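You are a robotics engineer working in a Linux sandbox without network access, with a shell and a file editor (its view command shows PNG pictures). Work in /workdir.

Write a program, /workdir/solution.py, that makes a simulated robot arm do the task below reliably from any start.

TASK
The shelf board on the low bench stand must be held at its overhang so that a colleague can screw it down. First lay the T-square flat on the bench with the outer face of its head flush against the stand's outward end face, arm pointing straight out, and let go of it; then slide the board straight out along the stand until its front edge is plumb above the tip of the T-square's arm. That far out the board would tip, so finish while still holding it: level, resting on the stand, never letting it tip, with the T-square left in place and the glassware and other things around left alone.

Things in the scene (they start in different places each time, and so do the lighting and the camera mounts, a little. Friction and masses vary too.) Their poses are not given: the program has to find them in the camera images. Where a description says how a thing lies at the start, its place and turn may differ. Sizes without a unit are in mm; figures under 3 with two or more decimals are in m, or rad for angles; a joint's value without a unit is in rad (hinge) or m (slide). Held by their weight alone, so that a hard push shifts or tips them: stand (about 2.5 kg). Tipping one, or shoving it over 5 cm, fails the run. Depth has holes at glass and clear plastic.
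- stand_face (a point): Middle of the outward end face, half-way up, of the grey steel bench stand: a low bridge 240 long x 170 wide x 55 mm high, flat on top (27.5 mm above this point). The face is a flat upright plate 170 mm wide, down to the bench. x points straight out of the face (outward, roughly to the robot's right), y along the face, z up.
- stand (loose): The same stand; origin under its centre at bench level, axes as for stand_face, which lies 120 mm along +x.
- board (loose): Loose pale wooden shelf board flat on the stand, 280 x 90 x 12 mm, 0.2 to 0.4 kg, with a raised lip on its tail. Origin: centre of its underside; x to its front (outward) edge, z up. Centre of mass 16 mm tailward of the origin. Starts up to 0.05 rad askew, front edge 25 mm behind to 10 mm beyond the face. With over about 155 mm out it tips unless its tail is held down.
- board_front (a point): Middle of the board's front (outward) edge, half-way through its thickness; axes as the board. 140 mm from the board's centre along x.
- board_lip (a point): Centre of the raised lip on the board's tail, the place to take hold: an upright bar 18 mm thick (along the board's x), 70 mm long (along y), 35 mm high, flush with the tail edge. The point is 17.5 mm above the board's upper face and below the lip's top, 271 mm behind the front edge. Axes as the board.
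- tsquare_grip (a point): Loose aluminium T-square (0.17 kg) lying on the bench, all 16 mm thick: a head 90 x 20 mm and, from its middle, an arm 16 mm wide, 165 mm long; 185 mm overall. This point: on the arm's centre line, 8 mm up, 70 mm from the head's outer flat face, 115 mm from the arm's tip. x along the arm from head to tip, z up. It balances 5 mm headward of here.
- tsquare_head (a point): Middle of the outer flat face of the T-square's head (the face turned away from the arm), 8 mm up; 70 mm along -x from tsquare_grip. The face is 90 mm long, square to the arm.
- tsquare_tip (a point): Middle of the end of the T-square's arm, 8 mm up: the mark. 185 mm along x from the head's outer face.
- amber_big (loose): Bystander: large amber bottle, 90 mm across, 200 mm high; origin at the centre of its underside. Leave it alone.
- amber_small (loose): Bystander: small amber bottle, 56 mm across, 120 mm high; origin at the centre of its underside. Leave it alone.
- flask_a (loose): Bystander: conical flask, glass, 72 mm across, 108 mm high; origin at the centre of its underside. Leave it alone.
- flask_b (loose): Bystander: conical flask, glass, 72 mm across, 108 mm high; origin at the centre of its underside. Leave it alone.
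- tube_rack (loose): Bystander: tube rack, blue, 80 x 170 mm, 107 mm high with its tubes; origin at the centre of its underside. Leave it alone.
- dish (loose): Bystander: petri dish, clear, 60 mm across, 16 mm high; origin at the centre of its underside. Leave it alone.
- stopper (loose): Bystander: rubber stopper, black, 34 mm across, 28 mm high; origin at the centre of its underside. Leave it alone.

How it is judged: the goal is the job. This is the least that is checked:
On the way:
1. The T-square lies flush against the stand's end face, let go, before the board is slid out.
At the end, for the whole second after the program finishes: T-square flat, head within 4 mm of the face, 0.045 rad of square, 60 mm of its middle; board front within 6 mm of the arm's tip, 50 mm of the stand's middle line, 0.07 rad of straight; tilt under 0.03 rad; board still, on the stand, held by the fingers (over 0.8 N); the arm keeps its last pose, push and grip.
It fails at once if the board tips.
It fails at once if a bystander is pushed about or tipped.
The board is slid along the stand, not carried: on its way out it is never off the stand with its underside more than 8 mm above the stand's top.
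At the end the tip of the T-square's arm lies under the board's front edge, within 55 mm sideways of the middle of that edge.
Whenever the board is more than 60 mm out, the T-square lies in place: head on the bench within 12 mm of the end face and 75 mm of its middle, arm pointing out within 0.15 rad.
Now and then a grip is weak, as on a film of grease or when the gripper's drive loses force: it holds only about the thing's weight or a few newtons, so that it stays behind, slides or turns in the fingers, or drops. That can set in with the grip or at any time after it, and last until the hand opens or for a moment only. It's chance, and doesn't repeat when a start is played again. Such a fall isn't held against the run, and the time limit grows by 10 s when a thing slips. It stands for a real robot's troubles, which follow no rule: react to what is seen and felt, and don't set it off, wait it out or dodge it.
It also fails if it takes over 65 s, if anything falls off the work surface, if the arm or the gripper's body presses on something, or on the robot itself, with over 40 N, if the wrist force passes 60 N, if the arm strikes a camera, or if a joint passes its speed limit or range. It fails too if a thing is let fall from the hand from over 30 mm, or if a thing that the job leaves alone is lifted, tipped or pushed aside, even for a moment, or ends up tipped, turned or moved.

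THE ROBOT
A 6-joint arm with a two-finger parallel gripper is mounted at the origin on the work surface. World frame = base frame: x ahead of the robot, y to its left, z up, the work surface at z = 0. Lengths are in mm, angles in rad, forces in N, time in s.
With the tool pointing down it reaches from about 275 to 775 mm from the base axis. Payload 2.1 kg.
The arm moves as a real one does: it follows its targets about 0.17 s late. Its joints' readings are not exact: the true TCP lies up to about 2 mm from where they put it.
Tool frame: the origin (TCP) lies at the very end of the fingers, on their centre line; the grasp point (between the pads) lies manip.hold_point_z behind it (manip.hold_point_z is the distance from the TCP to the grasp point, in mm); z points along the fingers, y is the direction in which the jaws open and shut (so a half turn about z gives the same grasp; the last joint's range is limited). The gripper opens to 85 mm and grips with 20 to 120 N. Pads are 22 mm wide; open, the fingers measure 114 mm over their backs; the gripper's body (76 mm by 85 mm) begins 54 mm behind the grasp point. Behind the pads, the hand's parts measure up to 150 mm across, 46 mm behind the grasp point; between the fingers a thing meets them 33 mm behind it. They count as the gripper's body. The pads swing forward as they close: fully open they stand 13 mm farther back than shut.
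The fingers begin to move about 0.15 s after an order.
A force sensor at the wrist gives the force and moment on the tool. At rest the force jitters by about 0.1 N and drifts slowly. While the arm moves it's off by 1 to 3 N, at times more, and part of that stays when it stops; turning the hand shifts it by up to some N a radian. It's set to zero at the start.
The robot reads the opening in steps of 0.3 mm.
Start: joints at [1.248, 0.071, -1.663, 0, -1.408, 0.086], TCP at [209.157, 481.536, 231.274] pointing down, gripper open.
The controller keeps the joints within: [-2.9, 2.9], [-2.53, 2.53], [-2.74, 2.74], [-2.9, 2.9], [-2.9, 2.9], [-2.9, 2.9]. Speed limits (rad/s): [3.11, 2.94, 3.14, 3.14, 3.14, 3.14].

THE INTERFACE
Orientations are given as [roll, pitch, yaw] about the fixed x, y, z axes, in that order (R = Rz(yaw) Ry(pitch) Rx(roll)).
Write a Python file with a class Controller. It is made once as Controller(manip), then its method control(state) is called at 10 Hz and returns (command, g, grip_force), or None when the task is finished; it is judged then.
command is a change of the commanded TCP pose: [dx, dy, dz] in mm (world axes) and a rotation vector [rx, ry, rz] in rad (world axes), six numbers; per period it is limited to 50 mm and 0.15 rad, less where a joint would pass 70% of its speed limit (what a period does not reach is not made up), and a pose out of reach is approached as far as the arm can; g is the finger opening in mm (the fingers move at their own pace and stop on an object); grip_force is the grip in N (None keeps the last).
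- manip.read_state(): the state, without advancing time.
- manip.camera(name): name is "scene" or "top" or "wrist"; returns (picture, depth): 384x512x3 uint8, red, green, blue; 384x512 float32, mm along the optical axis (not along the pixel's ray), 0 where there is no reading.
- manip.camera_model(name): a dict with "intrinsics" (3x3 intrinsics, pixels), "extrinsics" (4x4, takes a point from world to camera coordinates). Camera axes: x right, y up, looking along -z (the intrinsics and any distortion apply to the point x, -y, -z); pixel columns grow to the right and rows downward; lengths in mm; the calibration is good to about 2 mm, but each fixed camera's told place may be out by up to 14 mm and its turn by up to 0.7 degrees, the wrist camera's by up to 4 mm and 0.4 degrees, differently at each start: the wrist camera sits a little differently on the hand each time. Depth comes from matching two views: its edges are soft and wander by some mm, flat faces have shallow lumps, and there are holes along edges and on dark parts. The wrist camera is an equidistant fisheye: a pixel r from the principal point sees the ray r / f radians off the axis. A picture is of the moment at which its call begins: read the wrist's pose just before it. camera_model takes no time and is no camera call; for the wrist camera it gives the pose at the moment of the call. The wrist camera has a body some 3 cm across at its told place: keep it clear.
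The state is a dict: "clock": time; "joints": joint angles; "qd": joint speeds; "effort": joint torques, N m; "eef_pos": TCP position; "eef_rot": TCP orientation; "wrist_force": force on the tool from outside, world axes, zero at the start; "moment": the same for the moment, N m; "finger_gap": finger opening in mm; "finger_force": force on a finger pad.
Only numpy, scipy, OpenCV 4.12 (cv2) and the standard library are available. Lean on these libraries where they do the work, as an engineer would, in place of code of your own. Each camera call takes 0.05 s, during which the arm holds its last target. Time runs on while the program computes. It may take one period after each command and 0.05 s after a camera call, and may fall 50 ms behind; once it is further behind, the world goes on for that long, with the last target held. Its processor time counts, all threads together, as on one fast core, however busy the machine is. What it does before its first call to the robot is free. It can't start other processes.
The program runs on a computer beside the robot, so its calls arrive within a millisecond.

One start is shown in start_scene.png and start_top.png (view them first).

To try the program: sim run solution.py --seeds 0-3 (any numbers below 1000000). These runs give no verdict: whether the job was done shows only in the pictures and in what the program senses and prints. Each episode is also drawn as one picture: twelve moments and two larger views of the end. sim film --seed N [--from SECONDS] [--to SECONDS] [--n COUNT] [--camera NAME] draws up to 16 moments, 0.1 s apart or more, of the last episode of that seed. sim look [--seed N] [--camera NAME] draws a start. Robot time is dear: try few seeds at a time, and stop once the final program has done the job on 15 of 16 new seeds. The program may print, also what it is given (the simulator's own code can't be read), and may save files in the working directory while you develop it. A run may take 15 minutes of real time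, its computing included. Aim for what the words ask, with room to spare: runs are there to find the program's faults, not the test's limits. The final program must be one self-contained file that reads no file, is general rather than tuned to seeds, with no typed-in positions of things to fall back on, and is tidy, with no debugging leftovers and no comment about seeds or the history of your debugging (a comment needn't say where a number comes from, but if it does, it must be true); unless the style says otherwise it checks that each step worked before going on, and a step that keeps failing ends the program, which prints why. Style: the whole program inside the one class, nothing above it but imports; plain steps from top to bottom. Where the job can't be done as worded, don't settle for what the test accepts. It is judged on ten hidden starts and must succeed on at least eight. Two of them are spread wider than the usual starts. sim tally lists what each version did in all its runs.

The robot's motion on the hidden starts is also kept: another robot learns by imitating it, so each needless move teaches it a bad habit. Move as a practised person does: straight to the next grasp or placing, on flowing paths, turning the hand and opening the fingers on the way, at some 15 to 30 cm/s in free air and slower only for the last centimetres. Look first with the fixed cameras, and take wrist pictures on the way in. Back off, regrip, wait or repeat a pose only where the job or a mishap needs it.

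View /workdir/start_scene.png

View /workdir/start_top.png

```bash
cd /workdir; ls -la; sim --help; sim run --help; sim look --help; sim film --help; python3 -V; nproc
```

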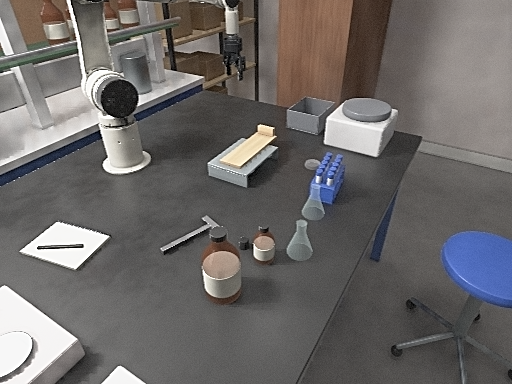

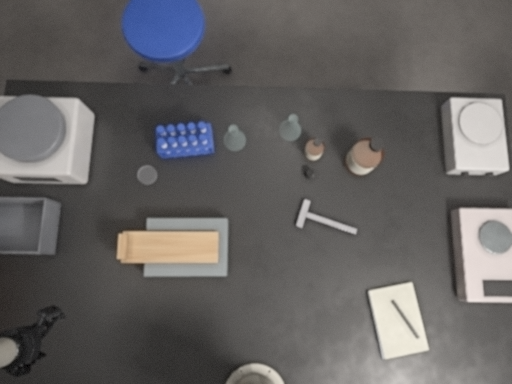

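```text
total 544
drwxr-xr-x  3 agent agent   4096 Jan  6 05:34 .
drwxr-xr-x 23 root  root    4096 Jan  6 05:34 ..
drwxr-xr-x  2 agent agent   4096 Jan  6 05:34 pics
-rw-r--r--  1 agent agent 308560 Jan  1  1970 start_scene.png
-rw-r--r--  1 agent agent 232039 Jan  1  1970 start_top.png
usage: sim [-h] {run,look,film,tally} ...

positional arguments:
  {run,look,film,tally}

options:
  -h, --help            show this help message and exit
usage: sim run [-h] [--seeds SEEDS] [--film] program

positional arguments:
  program

options:
  -h, --help     show this help message and exit
  --seeds SEEDS
  --film
usage: sim look [-h] [--seed SEED] [--camera CAMERA]

options:
  -h, --help       show this help message and exit
  --seed SEED
  --camera CAMERA
usage: sim film [-h] [--seed SEED] [--from START] [--to STOP] [--n N]
                [--camera CAMERA]

options:
  -h, --help       show this help message and exit
  --seed SEED
  --from START
  --to STOP
  --n N
  --camera CAMERA
Python 3.13.15
4
```

```bash
cd /workdir; mkdir -p data; cat > cap.py <<'E'
import numpy as np, pickle, time, os
class Controller:
    def __init__(s, manip):
        s.m=manip
    def control(s, st):
        d={'state':st,'hp':s.m.hold_point_z}
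        for n in ('top','scene','wrist'):
            d[n]=(s.m.camera(n), s.m.camera_model(n))
        d['top2']=s.m.camera('top')
        k=len(os.listdir('/workdir/data'))
        pickle.dump(d,open('/workdir/data/c%d.pkl'%k,'wb'))
        if k==0:
            print(st, s.m.hold_point_z, dir(s.m))
            for n in ('top','scene','wrist'): print(d[n][1])
        return None
E
sim run cap.py --seeds 0-11; ls data pics
```

```text
seed 0: ran (1.5 s)
  peaks (forces smoothed over 0.04 s; joint_speed as a share of its limit): {'wrist_N': 0.02, 'joint_speed': 0.0}
seed 1: ran (1.5 s)
  peaks (forces smoothed over 0.04 s; joint_speed as a share of its limit): {'wrist_N': 0.02, 'joint_speed': 0.0}
  printed:
    {'clock': 0.0, 'joints': array([ 1.24750124e+00,  7.06310094e-02, -1.66374625e+00,  6.50219492e-05,
           -1.40770687e+00,  8.65034508e-02]), 'qd': array([ 4.52606010e-06, -3.42180959e-05, -2.42171905e-04, -5.38476698e-05,
            1.05737450e-03,  8.21146109e-04]), 'effort': array([  0.0562322 , -27.80793965,  21.42565873,  -0.8368712 ,
             0.05944998,   0.0525822 ]), 'eef_pos': array([209.07763355, 481.36725075, 231.03192678]), 'eef_rot': array([-3.14157120e+00,  4.95183669e-04,  1.16098722e+00]), 'wrist_force': array([0., 0., 0.]), 'moment': array([0.00717181, 0.00478093, 0.00270242]), 'finger_force': 0.0, 'finger_gap': 85.425} 18.700000000000003 ['Unreachable', '__class__', '__delattr__', '__dict__', '__dir__', '__doc__', '__eq__', '__format__', '__ge__', '__getattribute__', '__getstate__', '__gt__', '__hash__', '__init__', '__init_subclass__', '__le__', '__lt__', '__module__', '__ne__', '__new__', '__reduce__', '__reduce_ex__', '__repr__', '__setattr__', '__sizeof__', '__str__', '__subclasshook__', '__weakref__', 'camera', 'camera_model', 'hold_point_z', 'read_state']
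    {'intrinsics': array([[383.7788137 ,   0.        , 263.40767747],
           [  0.        , 383.7788137 , 191.24583965],
           [  0.        ,   0.        ,   1.        ]]), 'extrinsics': array([[-3.90967897e-02, -9.99123474e-01, -1.49573983e-02,
             3.77204817e+01],
           [ 9.74348747e-01, -4.14387360e-02,  2.21195277e-01,
            -6.06816415e+02],
           [-2.21621210e-01, -5.92569704e-03,  9.75114827e-01,
            -1.10398028e+03],
           [ 0.00000000e+00,  0.00000000e+00,  0.00000000e+00,
             1.00000000e+00]])}
    {'intrinsics': array([[356.36128025,   0.        , 254.22157451],
           [  0.        , 356.36128025, 190.53060866],
           [  0.        ,   0.        ,   1.        ]]), 'extrinsics': array([[ 8.56542273e-01,  5.15970594e-01,  1.04728873e-02,
            -5.25002654e+02],
           [-2.94346649e-01,  4.71763077e-01,  8.31143579e-01,
             1.17235114e+02],
           [ 4.23904924e-01, -7.14992270e-01,  5.55959234e-01,
            -1.45714759e+03],
           [ 0.00000000e+00,  0.00000000e+00,  0.00000000e+00,
             1.00000000e+00]])}
    {'intrinsics': array([[301.62400583,   0.        , 255.06121551],
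           [  0.        , 301.62400583, 190.77764895],
           [  0.        ,   0.        ,   1.        ]]), 'extrinsics': array([[ 9.16993337e-01, -3.98900702e-01, -1.20417295e-03,
            -6.35537504e+00],
           [ 3.81402398e-01,  8.77644547e-01, -2.90296846e-01,
            -4.64627685e+02],
           [ 1.16856452e-01,  2.65740999e-01,  9.56935887e-01,
            -5.31933547e+02],
           [ 0.00000000e+00,  0.00000000e+00,  0.00000000e+00,
             1.00000000e+00]])}
seed 2: ran (1.5 s)
  peaks (forces smoothed over 0.04 s; joint_speed as a share of its limit): {'wrist_N': 0.02, 'joint_speed': 0.0}
seed 3: ran (1.5 s)
  peaks (forces smoothed over 0.04 s; joint_speed as a share of its limit): {'wrist_N': 0.02, 'joint_speed': 0.0}
seed 4: ran (1.5 s)
  peaks (forces smoothed over 0.04 s; joint_speed as a share of its limit): {'wrist_N': 0.02, 'joint_speed': 0.0}
seed 5: ran (1.5 s)
  peaks (forces smoothed over 0.04 s; joint_speed as a share of its limit): {'wrist_N': 0.02, 'joint_speed': 0.0}
seed 6: ran (1.5 s)
  peaks (forces smoothed over 0.04 s; joint_speed as a share of its limit): {'wrist_N': 0.02, 'joint_speed': 0.0}
seed 7: ran (1.5 s)
  peaks (forces smoothed over 0.04 s; joint_speed as a share of its limit): {'wrist_N': 0.02, 'joint_speed': 0.0}
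seed 8: ran (1.5 s)
  peaks (forces smoothed over 0.04 s; joint_speed as a share of its limit): {'wrist_N': 0.02, 'joint_speed': 0.0}
seed 9: ran (1.5 s)
  peaks (forces smoothed over 0.04 s; joint_speed as a share of its limit): {'wrist_N': 0.02, 'joint_speed': 0.0}
seed 10: ran (1.5 s)
  peaks (forces smoothed over 0.04 s; joint_speed as a share of its limit): {'wrist_N': 0.02, 'joint_speed': 0.0}
seed 11: ran (1.5 s)
  peaks (forces smoothed over 0.04 s; joint_speed as a share of its limit): {'wrist_N': 0.02, 'joint_speed': 0.0}
12 run
data:
c0.pkl
c1.pkl
c10.pkl
c11.pkl
c2.pkl
c3.pkl
c4.pkl
c5.pkl
c6.pkl
c7.pkl
c8.pkl
c9.pkl

pics:
```

```bash
cd /workdir; cat > v.py <<'E'
import pickle,numpy as np,cv2
D=[pickle.load(open(f'data/c{k}.pkl','rb')) for k in range(12)]
im=[d['top'][0][0][...,::-1] for d in D]
cv2.imwrite('a.png',np.vstack([np.hstack(im[i*3:i*3+3]) for i in range(4)]))
d=D[0]
rows=[]
for n in('top','scene','wrist'):
    p,z=d[n][0]
    lo,hi=np.percentile(z[z>0],[2,90])
    rows.append(np.hstack([p[...,::-1],cv2.applyColorMap((np.clip((z-lo)/(hi-lo),0,1)*255).astype('u1'),cv2.COLORMAP_TURBO)]))
cv2.imwrite('b.png',np.vstack(rows))
E
python3 v.py; python3 -c "import matplotlib"
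```

View /workdir/a.png

View /workdir/b.png

```text
Traceback (most recent call last):
  File "<string>", line 1, in <module>
    import matplotlib
ModuleNotFoundError: No module named 'matplotlib'
```

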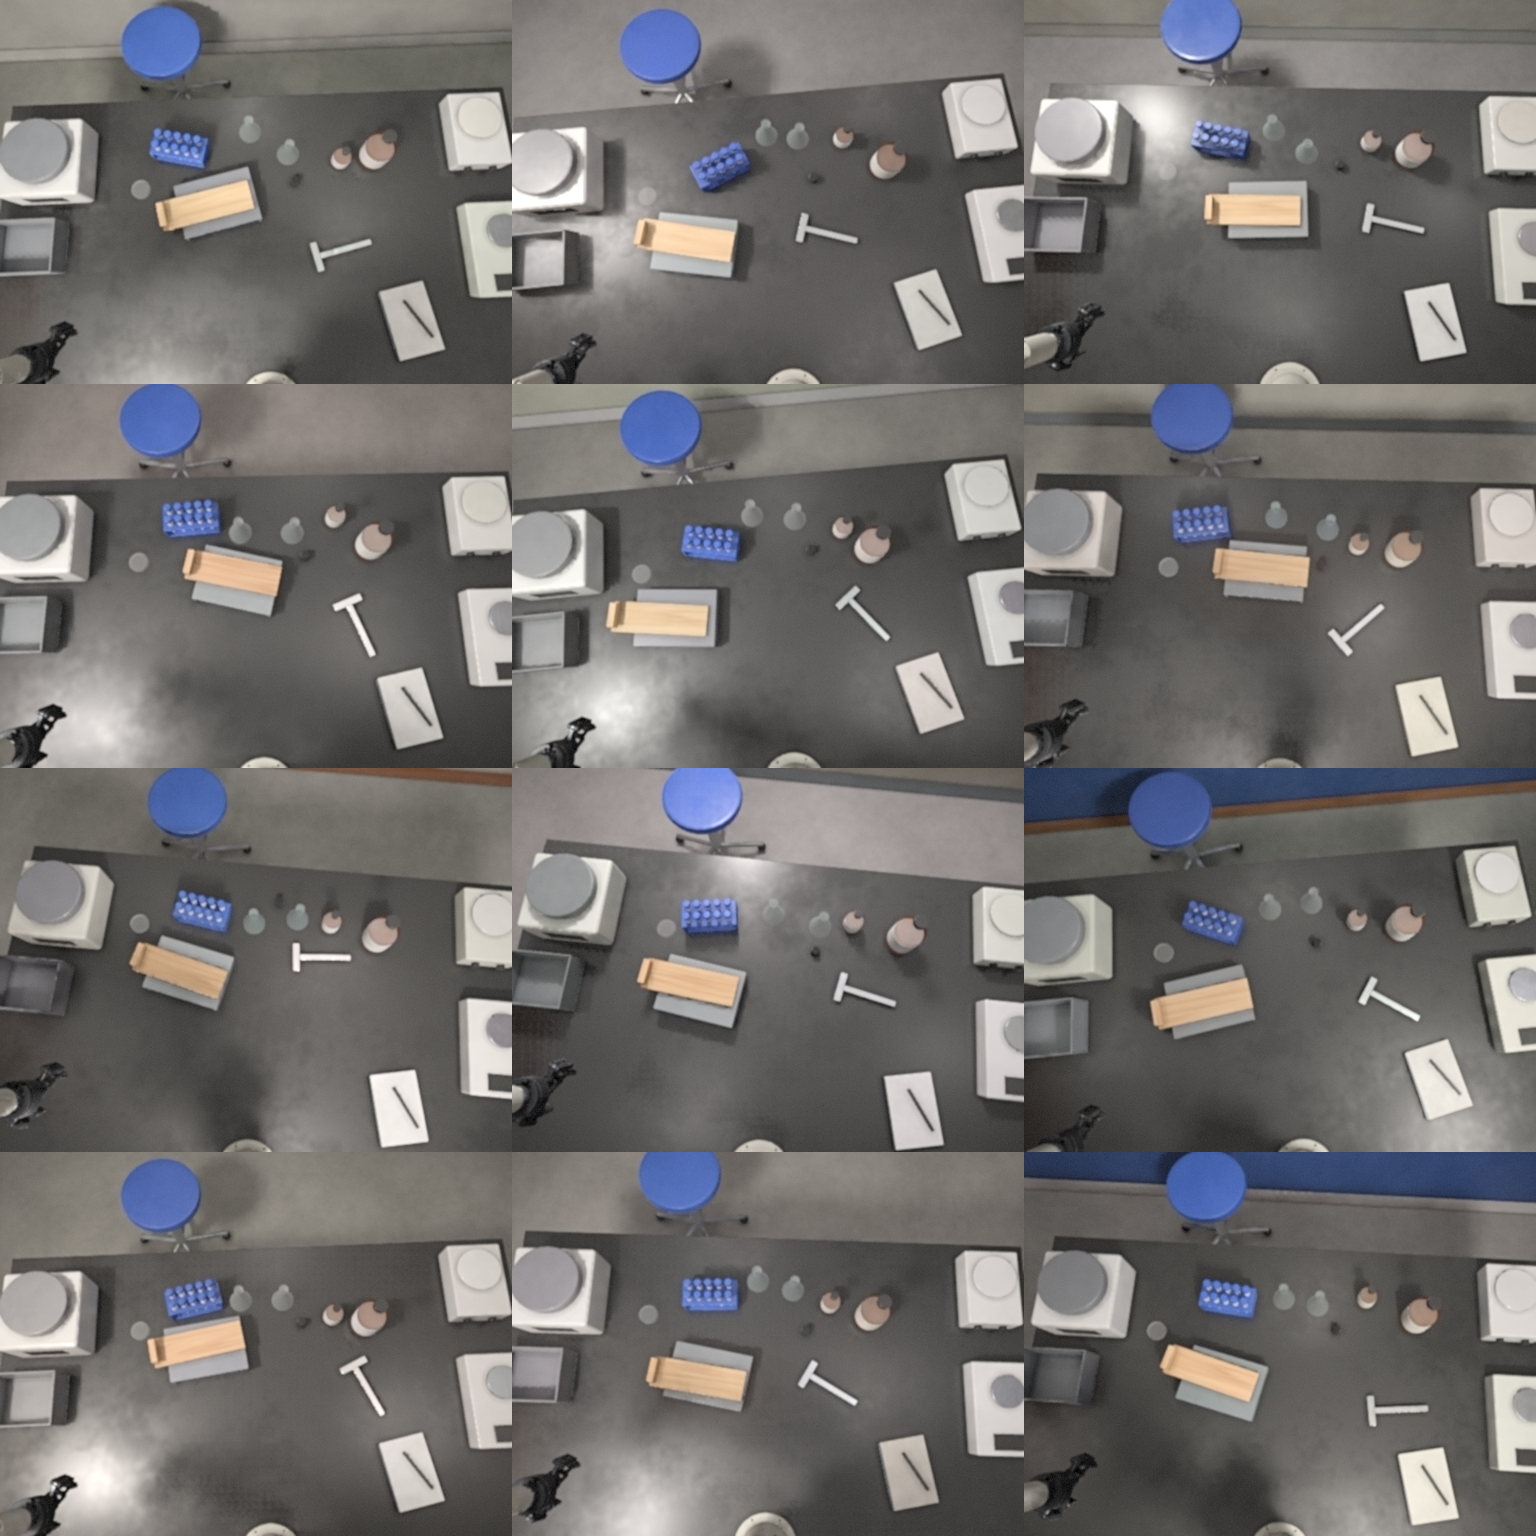

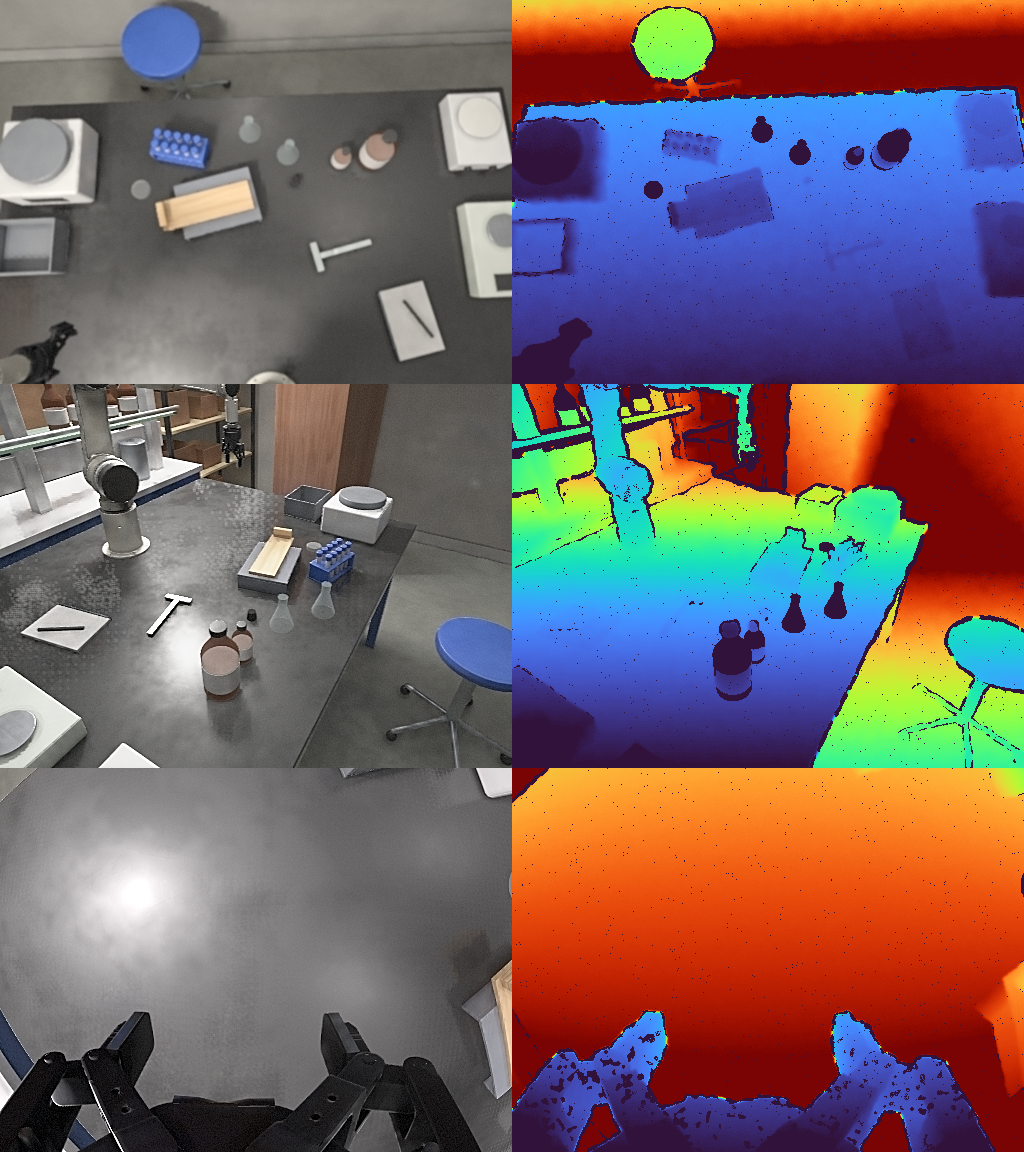

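```bash
cd /workdir; cat > v2.py <<'E'
import pickle,numpy as np,cv2
D=[pickle.load(open(f'data/c{k}.pkl','rb')) for k in range(12)]
def cloud(d,n):
    (p,z),m=d[n]
    K=m['intrinsics'];T=np.linalg.inv(m['extrinsics'])
    v,u=np.mgrid[:384,:512]
    a=(u-K[0,2])/K[0,0];b=(v-K[1,2])/K[1,1]
    if n=='wrist':
        r=np.hypot(a,b)+1e-9;s=np.tan(r)/r;a=a*s;b=b*s
    P=np.dstack([a*z,-b*z,-z])@T[:3,:3].T+T[:3,3]
    ok=(z>0)&(abs(P[...,2])<30)
    Q=P[ok]
    for t in(30,10,5,3):
        A=np.c_[Q[:,:2],np.ones(len(Q))]
        c=np.linalg.lstsq(A,Q[:,2],rcond=None)[0]
        res=Q[:,2]-A@c
        Q=Q[abs(res)<t]
    print(n,T[:3,3].round(),c.round(4),res.std().round(2), (c@[*T[:2,3],1]).round(2))
    h=P[...,2]-P[...,:2]@c[:2]-c[2]
    im=cv2.applyColorMap((np.clip((h+10)/(90 if n!='wrist' else 20),0,1)*255).astype('u1'),cv2.COLORMAP_TURBO);im[z==0]=255
    return im
ims=[cloud(d,'top') for d in D]
sc=[cloud(d,'scene') for d in D]
w=[cloud(d,'wrist') for d in D]
cv2.imwrite('a.png',np.vstack([np.hstack(ims[3:6]),np.hstack(ims[6:9]),np.hstack(sc[3:6]),np.hstack(w[3:6])]))
from scipy.spatial.transform import Rotation as R
for d in D:
    s=d['state'];T=np.linalg.inv(d['wrist'][1]['extrinsics']);Rr=R.from_euler('xyz',s['eef_rot']).as_matrix()
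    print((Rr.T@(T[:3,3]-s['eef_pos'])).round(1),(Rr.T@T[:3,2]).round(3),d['wrist'][1]['intrinsics'][[0,0,1],[0,2,2]].round(1))
E
python3 v2.py
```

View /workdir/a.png

```text
top [ 348.    6. 1211.] [-0.0034  0.0107 -1.6776] 2.37 -2.79
top [ 367.   19. 1226.] [4.30000e-03 2.80000e-03 1.04075e+01] 2.37 12.03
top [ 379.    3. 1225.] [-2.3000e-03 -7.5000e-03  3.6956e+00] 2.37 2.79
top [ 375.   -8. 1197.] [-3.6000e-03  2.2000e-03  6.4071e+00] 2.33 5.05
top [ 362.   15. 1201.] [-9.0000e-04  7.0000e-04 -6.2896e+00] 2.37 -6.6
top [ 386.   -9. 1209.] [ 0.0015 -0.0086  0.341 ] 2.36 0.99
top [ 351.   -8. 1211.] [-4.500e-03  1.200e-03 -5.411e+00] 2.38 -7.01
top [ 343.   -8. 1197.] [ 7.8000e-03 -8.0000e-04 -4.6725e+00] 2.36 -1.99
top [ 384.    8. 1214.] [-7.0000e-04 -6.0000e-04  6.8387e+00] 2.37 6.56
top [ 368.    7. 1220.] [ 1.4000e-03 -1.0000e-03 -2.3729e+00] 2.39 -1.86
top [ 390.  -11. 1223.] [-0.0031  0.0094 -0.1717] 2.37 -1.49
top [ 355.   -5. 1225.] [-7.4000e-03 -9.0000e-04  5.2963e+00] 2.37 2.69
scene [1102. -826.  718.] [ 9.0000e-04  6.1000e-03 -5.5288e+00] 2.06 -9.59
scene [1112. -795.  742.] [-0.0002  0.0105  0.0552] 2.13 -8.57
scene [1114. -808.  744.] [ 1.30000e-03 -2.60000e-03 -1.09058e+01] 2.05 -7.38
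scene [1096. -807.  764.] [-8.10000e-03  6.80000e-03  2.35844e+01] 2.08 9.22
scene [1106. -814.  747.] [-0.0048 -0.0049  4.0142] 2.12 2.71
scene [1099. -806.  756.] [5.1000e-03 1.4000e-03 5.9032e+00] 2.1 10.4
scene [1111. -786.  750.] [-5.60000e-03  3.00000e-04  1.40097e+01] 2.1 7.54
scene [1088. -818.  720.] [-7.2000e-03  3.5000e-03  7.0223e+00] 2.09 -3.64
scene [1134. -803.  719.] [ 5.00000e-03 -6.50000e-03 -1.24523e+01] 2.07 -1.61
scene [1098. -796.  733.] [0.0038 0.0086 3.0335] 2.1 0.4
scene [1099. -795.  746.] [0.0049 0.0044 3.1778] 2.1 5.13
scene [1089. -789.  743.] [-0.0056 -0.0021 -1.0942] 2.12 -5.5
wrist [245. 547. 374.] [-5.8000e-03 -2.1000e-03  3.7671e+00] 0.86 1.18
wrist [245. 547. 374.] [-6.000e-04 -2.300e-03 -7.824e-01] 0.87 -2.17
wrist [245. 547. 374.] [-7.2000e-03 -1.7000e-03  5.3127e+00] 0.85 2.6
wrist [245. 547. 374.] [-9.4000e-03 -1.0000e-04  3.4421e+00] 0.85 1.1
wrist [245. 547. 374.] [-2.9000e-03 -1.2000e-03 -2.1445e+00] 0.87 -3.49
wrist [245. 547. 374.] [-6.5000e-03 -2.2000e-03  5.9816e+00] 0.85 3.17
wrist [245. 547. 374.] [-0.0057 -0.0024 -0.3251] 0.86 -3.04
wrist [245. 547. 374.] [-0.0041 -0.0054  3.4835] 0.87 -0.47
wrist [245. 547. 374.] [-9.000e-04 -3.800e-03  9.011e-01] 0.86 -1.42
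wrist [245. 547. 374.] [-0.0009  0.0021 -0.2537] 0.86 0.7
wrist [245. 547. 374.] [-6.800e-03  1.000e-04 -5.524e-01] 0.86 -2.14
wrist [245. 547. 374.] [ 0.0011 -0.0045 -0.5618] 0.86 -2.77
[  74.2    7.1 -143.1] [ 0.29   0.001 -0.957] [301.6 255.1 190.8]
[  74.2    7.1 -143.1] [ 0.29   0.001 -0.957] [301.6 255.1 190.8]
[  74.2    7.1 -143.1] [ 0.29   0.001 -0.957] [301.6 255.1 190.8]
[  74.1    7.1 -143.1] [ 0.29   0.001 -0.957] [301.6 255.1 190.8]
[  74.2    7.1 -143.1] [ 0.29   0.001 -0.957] [301.6 255.1 190.8]
[  74.2    7.1 -143.1] [ 0.29   0.001 -0.957] [301.6 255.1 190.8]
[  74.2    7.1 -143.1] [ 0.29   0.001 -0.957] [301.6 255.1 190.8]
[  74.2    7.1 -143.1] [ 0.29   0.001 -0.957] [301.6 255.1 190.8]
[  74.2    7.1 -143.1] [ 0.29   0.001 -0.957] [301.6 255.1 190.8]
[  74.2    7.1 -143.1] [ 0.29   0.001 -0.957] [301.6 255.1 190.8]
[  74.2    7.1 -143.1] [ 0.29   0.001 -0.957] [301.6 255.1 190.8]
[  74.2    7.1 -143.1] [ 0.29   0.001 -0.957] [301.6 255.1 190.8]
```

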